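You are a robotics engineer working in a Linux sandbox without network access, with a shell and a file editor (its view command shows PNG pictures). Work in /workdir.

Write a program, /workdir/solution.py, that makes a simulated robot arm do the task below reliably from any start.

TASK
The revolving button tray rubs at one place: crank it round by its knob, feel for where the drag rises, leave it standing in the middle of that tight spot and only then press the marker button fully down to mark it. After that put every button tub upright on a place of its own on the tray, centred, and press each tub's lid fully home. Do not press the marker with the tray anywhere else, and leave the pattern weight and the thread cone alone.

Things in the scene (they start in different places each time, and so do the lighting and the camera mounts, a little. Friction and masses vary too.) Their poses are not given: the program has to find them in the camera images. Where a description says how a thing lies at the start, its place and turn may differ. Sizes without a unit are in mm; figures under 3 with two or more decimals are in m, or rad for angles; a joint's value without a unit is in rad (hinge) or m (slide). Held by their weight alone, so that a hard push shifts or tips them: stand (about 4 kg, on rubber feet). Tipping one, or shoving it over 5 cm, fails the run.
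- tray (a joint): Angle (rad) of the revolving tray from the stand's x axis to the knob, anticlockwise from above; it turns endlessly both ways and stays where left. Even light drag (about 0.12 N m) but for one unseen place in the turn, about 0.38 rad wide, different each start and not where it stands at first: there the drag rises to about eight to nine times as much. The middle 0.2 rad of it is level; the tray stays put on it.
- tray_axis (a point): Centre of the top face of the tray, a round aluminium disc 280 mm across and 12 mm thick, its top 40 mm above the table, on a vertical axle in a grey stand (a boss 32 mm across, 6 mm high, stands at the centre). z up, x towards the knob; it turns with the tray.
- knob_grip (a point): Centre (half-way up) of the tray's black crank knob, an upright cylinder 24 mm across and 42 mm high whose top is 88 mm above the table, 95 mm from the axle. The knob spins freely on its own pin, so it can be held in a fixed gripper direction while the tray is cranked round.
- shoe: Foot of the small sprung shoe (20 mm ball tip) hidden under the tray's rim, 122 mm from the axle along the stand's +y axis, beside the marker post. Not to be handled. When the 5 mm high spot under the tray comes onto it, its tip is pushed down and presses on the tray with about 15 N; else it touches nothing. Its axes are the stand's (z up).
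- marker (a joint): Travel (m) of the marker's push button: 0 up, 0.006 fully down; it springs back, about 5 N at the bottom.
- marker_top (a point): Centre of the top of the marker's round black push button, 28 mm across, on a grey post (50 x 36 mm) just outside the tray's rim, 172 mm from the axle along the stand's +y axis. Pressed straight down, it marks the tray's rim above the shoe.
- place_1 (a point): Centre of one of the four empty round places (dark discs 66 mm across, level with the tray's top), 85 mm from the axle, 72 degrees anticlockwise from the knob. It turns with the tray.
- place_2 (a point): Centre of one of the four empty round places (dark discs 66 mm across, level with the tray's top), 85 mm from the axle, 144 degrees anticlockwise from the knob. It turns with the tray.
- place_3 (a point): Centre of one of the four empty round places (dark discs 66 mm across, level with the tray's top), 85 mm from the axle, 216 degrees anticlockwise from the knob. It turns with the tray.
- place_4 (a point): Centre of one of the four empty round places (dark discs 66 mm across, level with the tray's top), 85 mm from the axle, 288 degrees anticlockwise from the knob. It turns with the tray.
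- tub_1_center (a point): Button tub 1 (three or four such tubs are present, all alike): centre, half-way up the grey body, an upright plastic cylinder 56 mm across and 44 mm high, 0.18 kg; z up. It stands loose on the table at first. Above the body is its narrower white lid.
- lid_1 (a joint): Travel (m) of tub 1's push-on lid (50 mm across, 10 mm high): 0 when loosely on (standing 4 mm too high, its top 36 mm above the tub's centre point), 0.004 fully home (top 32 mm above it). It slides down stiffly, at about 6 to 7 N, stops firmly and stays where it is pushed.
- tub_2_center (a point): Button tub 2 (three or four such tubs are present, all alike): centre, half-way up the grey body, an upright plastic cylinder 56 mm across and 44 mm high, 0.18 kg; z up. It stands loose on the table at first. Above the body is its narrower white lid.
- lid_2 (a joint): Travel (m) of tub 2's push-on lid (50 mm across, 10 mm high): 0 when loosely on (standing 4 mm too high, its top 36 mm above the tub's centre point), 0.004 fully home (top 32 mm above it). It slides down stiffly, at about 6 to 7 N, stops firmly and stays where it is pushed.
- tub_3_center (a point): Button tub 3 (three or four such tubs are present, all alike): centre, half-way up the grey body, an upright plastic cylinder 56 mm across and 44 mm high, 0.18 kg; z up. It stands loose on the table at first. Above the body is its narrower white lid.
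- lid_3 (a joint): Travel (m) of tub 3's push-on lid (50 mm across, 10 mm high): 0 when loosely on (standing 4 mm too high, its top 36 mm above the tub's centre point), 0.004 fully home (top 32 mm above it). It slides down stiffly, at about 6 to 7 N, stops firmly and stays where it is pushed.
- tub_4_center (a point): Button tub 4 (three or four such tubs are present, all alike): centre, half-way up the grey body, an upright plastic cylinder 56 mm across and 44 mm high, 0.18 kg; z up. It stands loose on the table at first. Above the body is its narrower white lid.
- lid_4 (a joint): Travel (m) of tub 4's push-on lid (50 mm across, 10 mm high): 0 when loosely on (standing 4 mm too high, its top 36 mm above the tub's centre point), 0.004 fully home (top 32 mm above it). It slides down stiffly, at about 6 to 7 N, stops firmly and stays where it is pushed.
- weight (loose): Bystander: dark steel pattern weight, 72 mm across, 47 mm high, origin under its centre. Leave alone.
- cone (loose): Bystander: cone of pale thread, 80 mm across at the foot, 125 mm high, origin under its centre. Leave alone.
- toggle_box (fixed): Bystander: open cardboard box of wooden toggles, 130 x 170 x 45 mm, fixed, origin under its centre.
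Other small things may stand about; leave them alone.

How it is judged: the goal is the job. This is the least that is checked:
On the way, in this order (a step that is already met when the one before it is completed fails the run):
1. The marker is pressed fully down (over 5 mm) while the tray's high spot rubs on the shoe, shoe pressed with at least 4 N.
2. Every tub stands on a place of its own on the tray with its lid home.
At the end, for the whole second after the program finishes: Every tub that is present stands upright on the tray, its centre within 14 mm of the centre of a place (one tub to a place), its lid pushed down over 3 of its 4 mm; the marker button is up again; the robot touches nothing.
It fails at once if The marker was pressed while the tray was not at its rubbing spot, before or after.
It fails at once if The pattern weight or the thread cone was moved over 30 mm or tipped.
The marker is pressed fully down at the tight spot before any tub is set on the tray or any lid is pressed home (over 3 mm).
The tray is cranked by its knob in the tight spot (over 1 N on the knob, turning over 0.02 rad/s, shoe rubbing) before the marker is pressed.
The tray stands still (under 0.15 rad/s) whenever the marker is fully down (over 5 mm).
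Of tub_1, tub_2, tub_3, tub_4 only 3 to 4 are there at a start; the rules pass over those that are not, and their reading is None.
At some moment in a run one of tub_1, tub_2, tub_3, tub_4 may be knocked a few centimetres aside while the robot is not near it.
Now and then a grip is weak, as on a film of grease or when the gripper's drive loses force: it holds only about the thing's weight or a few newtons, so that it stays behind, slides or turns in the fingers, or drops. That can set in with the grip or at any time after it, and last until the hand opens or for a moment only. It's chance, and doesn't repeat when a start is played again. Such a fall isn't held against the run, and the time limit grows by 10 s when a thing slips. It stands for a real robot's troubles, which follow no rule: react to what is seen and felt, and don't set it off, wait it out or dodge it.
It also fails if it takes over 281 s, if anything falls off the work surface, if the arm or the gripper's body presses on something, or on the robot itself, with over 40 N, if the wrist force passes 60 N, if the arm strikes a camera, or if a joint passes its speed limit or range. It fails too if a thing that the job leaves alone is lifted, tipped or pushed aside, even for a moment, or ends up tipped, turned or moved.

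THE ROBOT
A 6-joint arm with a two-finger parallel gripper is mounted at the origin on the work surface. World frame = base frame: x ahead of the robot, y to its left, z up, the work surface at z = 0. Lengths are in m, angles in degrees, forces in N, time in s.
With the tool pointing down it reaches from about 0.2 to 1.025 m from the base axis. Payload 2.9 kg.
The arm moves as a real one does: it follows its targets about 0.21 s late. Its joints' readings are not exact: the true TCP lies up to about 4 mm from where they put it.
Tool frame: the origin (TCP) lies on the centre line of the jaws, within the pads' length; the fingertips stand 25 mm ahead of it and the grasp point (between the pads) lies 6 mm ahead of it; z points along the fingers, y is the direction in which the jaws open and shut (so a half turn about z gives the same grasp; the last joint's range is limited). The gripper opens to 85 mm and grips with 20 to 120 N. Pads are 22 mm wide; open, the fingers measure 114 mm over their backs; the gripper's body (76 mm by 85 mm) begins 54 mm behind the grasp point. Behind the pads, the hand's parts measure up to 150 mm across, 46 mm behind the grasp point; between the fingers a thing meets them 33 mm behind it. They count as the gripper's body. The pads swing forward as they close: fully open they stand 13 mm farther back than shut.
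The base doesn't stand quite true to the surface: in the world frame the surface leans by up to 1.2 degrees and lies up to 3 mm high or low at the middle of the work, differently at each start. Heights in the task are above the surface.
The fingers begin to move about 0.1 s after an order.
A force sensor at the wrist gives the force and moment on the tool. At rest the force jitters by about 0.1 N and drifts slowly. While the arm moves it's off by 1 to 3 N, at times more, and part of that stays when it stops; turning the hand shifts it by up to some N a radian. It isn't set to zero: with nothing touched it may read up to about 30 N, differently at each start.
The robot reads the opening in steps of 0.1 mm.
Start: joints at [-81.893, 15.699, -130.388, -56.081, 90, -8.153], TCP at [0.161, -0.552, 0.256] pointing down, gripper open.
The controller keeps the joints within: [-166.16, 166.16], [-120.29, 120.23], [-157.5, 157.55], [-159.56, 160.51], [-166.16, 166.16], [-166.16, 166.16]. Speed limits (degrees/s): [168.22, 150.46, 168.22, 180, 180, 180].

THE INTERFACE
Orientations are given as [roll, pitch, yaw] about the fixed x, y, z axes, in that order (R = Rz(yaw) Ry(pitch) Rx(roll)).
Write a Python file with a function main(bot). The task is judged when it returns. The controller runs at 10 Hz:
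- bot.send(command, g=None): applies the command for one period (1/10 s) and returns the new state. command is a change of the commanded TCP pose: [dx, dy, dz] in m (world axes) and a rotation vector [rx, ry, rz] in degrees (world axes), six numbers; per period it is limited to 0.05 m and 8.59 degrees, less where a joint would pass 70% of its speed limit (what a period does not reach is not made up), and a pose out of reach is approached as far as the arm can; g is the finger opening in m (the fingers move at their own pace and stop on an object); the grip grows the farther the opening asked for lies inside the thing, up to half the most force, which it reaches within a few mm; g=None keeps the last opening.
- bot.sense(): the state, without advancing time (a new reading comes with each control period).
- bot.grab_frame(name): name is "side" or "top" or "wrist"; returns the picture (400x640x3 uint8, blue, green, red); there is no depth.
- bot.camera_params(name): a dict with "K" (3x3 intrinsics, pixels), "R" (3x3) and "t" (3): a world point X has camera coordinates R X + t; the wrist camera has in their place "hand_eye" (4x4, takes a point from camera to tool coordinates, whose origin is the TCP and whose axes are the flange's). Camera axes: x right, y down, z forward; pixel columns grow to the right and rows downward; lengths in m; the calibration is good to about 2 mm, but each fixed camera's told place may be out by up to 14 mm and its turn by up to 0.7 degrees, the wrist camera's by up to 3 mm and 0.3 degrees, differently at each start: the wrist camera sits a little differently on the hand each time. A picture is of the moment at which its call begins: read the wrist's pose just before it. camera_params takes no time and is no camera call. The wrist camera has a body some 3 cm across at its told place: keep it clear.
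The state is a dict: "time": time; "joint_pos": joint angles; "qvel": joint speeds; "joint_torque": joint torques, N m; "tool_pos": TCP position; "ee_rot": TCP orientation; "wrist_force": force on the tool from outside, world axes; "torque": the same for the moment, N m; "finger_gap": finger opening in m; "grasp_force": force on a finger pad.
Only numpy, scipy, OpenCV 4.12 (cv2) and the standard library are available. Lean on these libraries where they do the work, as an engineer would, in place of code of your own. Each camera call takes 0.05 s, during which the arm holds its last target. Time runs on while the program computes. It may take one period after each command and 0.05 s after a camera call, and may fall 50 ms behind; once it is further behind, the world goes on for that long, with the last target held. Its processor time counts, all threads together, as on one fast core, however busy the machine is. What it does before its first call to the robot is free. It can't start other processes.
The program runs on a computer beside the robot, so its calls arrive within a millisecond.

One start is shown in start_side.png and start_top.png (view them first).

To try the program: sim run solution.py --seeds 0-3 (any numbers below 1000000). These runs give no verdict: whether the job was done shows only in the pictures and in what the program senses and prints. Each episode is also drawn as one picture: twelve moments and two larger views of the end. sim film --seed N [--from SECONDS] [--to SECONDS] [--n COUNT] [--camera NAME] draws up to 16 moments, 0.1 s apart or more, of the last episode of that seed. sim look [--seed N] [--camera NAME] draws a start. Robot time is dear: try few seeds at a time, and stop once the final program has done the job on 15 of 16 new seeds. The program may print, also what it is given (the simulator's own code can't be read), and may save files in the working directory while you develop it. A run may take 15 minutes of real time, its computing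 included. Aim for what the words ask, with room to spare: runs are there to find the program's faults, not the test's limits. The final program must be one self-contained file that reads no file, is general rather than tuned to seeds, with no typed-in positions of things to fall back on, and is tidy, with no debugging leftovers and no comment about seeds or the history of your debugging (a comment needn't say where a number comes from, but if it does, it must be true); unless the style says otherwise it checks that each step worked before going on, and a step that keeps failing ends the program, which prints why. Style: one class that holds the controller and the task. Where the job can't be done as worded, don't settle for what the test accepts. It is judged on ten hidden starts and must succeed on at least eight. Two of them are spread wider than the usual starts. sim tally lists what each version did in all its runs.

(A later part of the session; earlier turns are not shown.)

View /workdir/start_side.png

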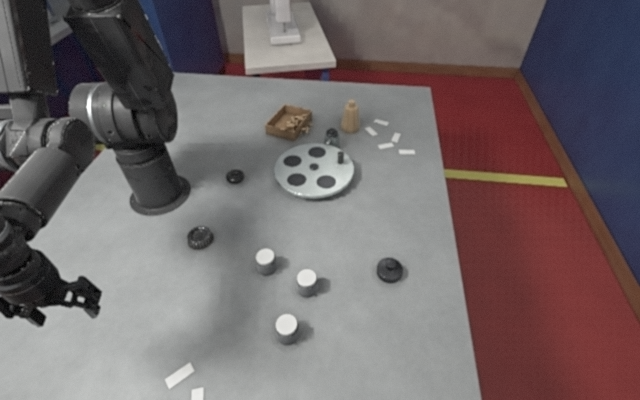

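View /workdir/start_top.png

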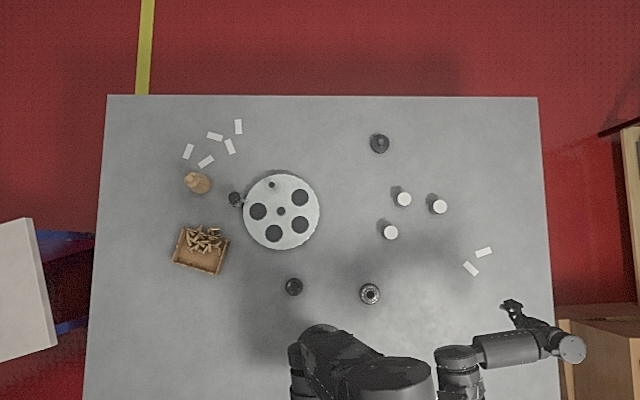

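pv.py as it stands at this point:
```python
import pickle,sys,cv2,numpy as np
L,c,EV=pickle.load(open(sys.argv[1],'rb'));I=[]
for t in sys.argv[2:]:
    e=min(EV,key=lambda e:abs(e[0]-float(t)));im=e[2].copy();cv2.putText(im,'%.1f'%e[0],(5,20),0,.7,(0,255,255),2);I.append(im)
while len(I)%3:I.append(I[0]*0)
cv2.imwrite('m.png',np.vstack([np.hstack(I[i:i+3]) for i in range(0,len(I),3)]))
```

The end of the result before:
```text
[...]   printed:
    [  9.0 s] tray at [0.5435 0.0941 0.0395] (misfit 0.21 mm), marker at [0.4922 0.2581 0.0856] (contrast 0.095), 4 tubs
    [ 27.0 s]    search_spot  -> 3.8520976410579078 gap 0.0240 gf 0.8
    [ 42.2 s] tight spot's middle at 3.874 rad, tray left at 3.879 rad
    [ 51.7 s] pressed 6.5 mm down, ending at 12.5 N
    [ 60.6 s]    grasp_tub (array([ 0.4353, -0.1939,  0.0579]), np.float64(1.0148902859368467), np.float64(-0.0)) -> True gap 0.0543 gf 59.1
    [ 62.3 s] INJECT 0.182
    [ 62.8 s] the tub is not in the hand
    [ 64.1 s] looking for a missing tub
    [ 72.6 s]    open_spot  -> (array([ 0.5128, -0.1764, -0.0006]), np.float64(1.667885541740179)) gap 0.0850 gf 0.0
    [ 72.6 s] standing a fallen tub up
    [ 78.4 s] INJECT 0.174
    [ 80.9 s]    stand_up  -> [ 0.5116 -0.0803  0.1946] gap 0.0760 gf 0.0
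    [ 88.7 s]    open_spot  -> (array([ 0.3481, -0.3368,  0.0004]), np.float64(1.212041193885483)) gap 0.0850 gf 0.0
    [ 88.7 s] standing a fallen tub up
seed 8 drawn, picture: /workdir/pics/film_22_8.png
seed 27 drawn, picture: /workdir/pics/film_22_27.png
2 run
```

```bash
cd /workdir; sim film --seed 8 --from 90 --to 104.2 --n 12 --camera side; sim film --seed 8 --from 90 --to 104.2 --n 16 --camera wrist; python3 pv.py d/r_613.pk 61 63 64.6 67 70 80; python3 -c "
import pickle,numpy as np
np.set_printoptions(precision=3,suppress=True,linewidth=220)
L=pickle.load(open('d/r_20857.pk','rb'))[0];print(L[(L[:,0]>99)&(L[:,0]<120)][::7])"
```

View /workdir/pics/part_2_8.png

View /workdir/pics/part_3_8.png

View /workdir/m.png

```text
picture: /workdir/pics/part_2_8.png
picture: /workdir/pics/part_3_8.png
[[  99.008    0.57    -0.196    0.084    0.569   -0.196    0.087   -0.171    0.414   -0.544    0.076    0.     -25.822   38.568 -123.039  -60.301   87.28   -13.592]
 [  99.708    0.57    -0.196    0.05     0.57    -0.196    0.059    0.137   -0.437    0.012    0.076    0.     -25.822   42.593 -123.041  -64.469   87.28   -13.592]
 [ 100.408    0.57    -0.196    0.043    0.57    -0.196    0.044   -0.238    0.107   -0.098    0.076    0.     -25.821   44.806 -122.892  -66.595   87.279  -13.592]
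 [ 101.108    0.57    -0.196    0.043    0.57    -0.196    0.044  -12.908    7.286   24.195    0.054   59.011  -25.82    44.844 -122.841  -66.677   87.253  -13.592]
 [ 101.808    0.57    -0.196    0.146    0.57    -0.196    0.113    0.188   -0.707   -1.843    0.054   63.338  -25.821   34.965 -122.73   -56.4     87.252  -13.592]
 [ 102.508    0.537   -0.208    0.15     0.556   -0.203    0.15     0.126    0.866   -2.385    0.054   63.26   -26.537   29.731 -125.037  -55.397   85.857  -24.129]
 [ 103.208    0.454   -0.24     0.15     0.48    -0.234    0.155    0.492   -1.143   -1.767    0.054   63.261  -32.868   29.493 -139.902  -78.515   85.107  -75.028]
 [ 103.908    0.41    -0.256    0.15     0.416   -0.257    0.151   -0.486   -1.534   -2.768    0.054   63.283  -40.96    29.954 -148.048  -88.12    89.253 -119.381]
 [ 104.608    0.41    -0.256    0.146    0.408   -0.254    0.147    0.057   -0.899   -2.337    0.054   63.31   -42.761   28.745 -148.403  -85.123   92.493 -124.325]
 [ 105.308    0.41    -0.256    0.136    0.41    -0.256    0.139   -0.474   -1.297   -2.28     0.054   63.344  -46.733   25.545 -144.2    -70.152  101.818 -129.259]
 [ 106.008    0.41    -0.256    0.122    0.41    -0.256    0.127    0.142   -1.396   -2.487    0.054   63.367  -51.575   24.207 -136.212  -46.473  113.434 -138.177]
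 [ 106.708    0.41    -0.256    0.11     0.411   -0.258    0.118    0.794   -0.95    -3.08     0.054   63.408  -55.072   26.951 -125.262  -20.987  122.247 -149.228]
 [ 107.408    0.41    -0.256    0.103    0.411   -0.259    0.11     0.493   -0.995   -2.497    0.054   63.444  -56.674   31.879 -115.995   -2.87   126.49  -157.904]
 [ 108.108    0.41    -0.256    0.06     0.412   -0.259    0.085    0.374   -1.338   -1.86     0.054   63.455  -56.922   36.175 -113.63    -0.889  127.281 -160.12 ]
 [ 108.808    0.41    -0.256    0.056    0.411   -0.257    0.057    0.369   -0.916   -2.94     0.054   63.456  -56.922   39.511 -114.229   -4.662  127.349 -160.134]
 [ 109.508    0.41    -0.256    0.054    0.41    -0.256    0.056    0.318   -0.103    0.024    0.054   63.456  -56.971   39.668 -114.317   -4.778  127.349 -160.133]
 [ 110.208    0.41    -0.256    0.051    0.41    -0.257    0.052   -0.02     0.086   -0.034    0.054   63.456  -56.971   40.074 -114.317   -5.21   127.349 -160.133]
 [ 110.908    0.41    -0.256    0.047    0.41    -0.257    0.049    0.296    0.204   -0.22     0.054   63.456  -56.971   40.508 -114.316   -5.667  127.349 -160.133]
 [ 111.608    0.41    -0.256    0.044    0.41    -0.256    0.045    0.245    0.026    0.143    0.054   63.456  -56.972   40.944 -114.393   -6.122  127.275 -160.133]
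 [ 112.308    0.41    -0.256    0.04     0.41    -0.256    0.042    0.281   -0.083   -0.029    0.054   63.456  -56.924   41.381 -114.393   -6.574  127.275 -160.133]
 [ 113.008    0.41    -0.256    0.037    0.41    -0.256    0.038    0.09    -0.033   -0.105    0.054   63.455  -56.913   41.82  -114.392   -7.023  127.275 -160.133]
 [ 113.708    0.41    -0.256    0.034    0.41    -0.256    0.036    0.205    0.215    0.019    0.054   63.456  -56.913   42.182 -114.392   -7.391  127.275 -160.133]
 [ 114.408    0.41    -0.256    0.033    0.41    -0.256    0.034   -3.273   -3.855   11.018    0.054   64.023  -56.916   42.426 -114.389   -7.653  127.275 -160.133]
 [ 115.108    0.409   -0.265    0.05     0.409   -0.254    0.034    0.451    0.666    1.621    0.076    0.     -56.93    42.415 -114.378   -6.996  127.276 -160.262]
 [ 115.808    0.407   -0.274    0.133    0.407   -0.273    0.09    -0.856   -0.282    1.162    0.076    0.     -58.1     36.366 -111.415    2.236  126.317 -160.876]
 [ 116.508    0.407   -0.274    0.175    0.408   -0.276    0.175   -0.936    0.471    1.903    0.076    0.     -58.101   27.316 -108.521   13.198  126.125 -160.816]
 [ 117.208    0.407   -0.274    0.175    0.407   -0.276    0.175    0.235   -0.118    1.842    0.076    0.     -57.325   23.108 -115.56     0.559  123.649 -154.516]
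 [ 117.908    0.407   -0.274    0.175    0.407   -0.276    0.175   -0.215   -0.024    2.152    0.076    0.     -54.785   18.111 -127.104  -23.13   116.997 -144.135]
 [ 118.608    0.407   -0.274    0.175    0.407   -0.276    0.179    0.409   -0.44     2.161    0.076    0.     -50.516   16.973 -137.826  -49.839  106.388 -134.183]
 [ 119.308    0.407   -0.274    0.175    0.408   -0.277    0.181    0.29    -0.398    2.333    0.076    0.     -46.039   20.338 -144.516  -71.159   95.637 -127.672]]
```

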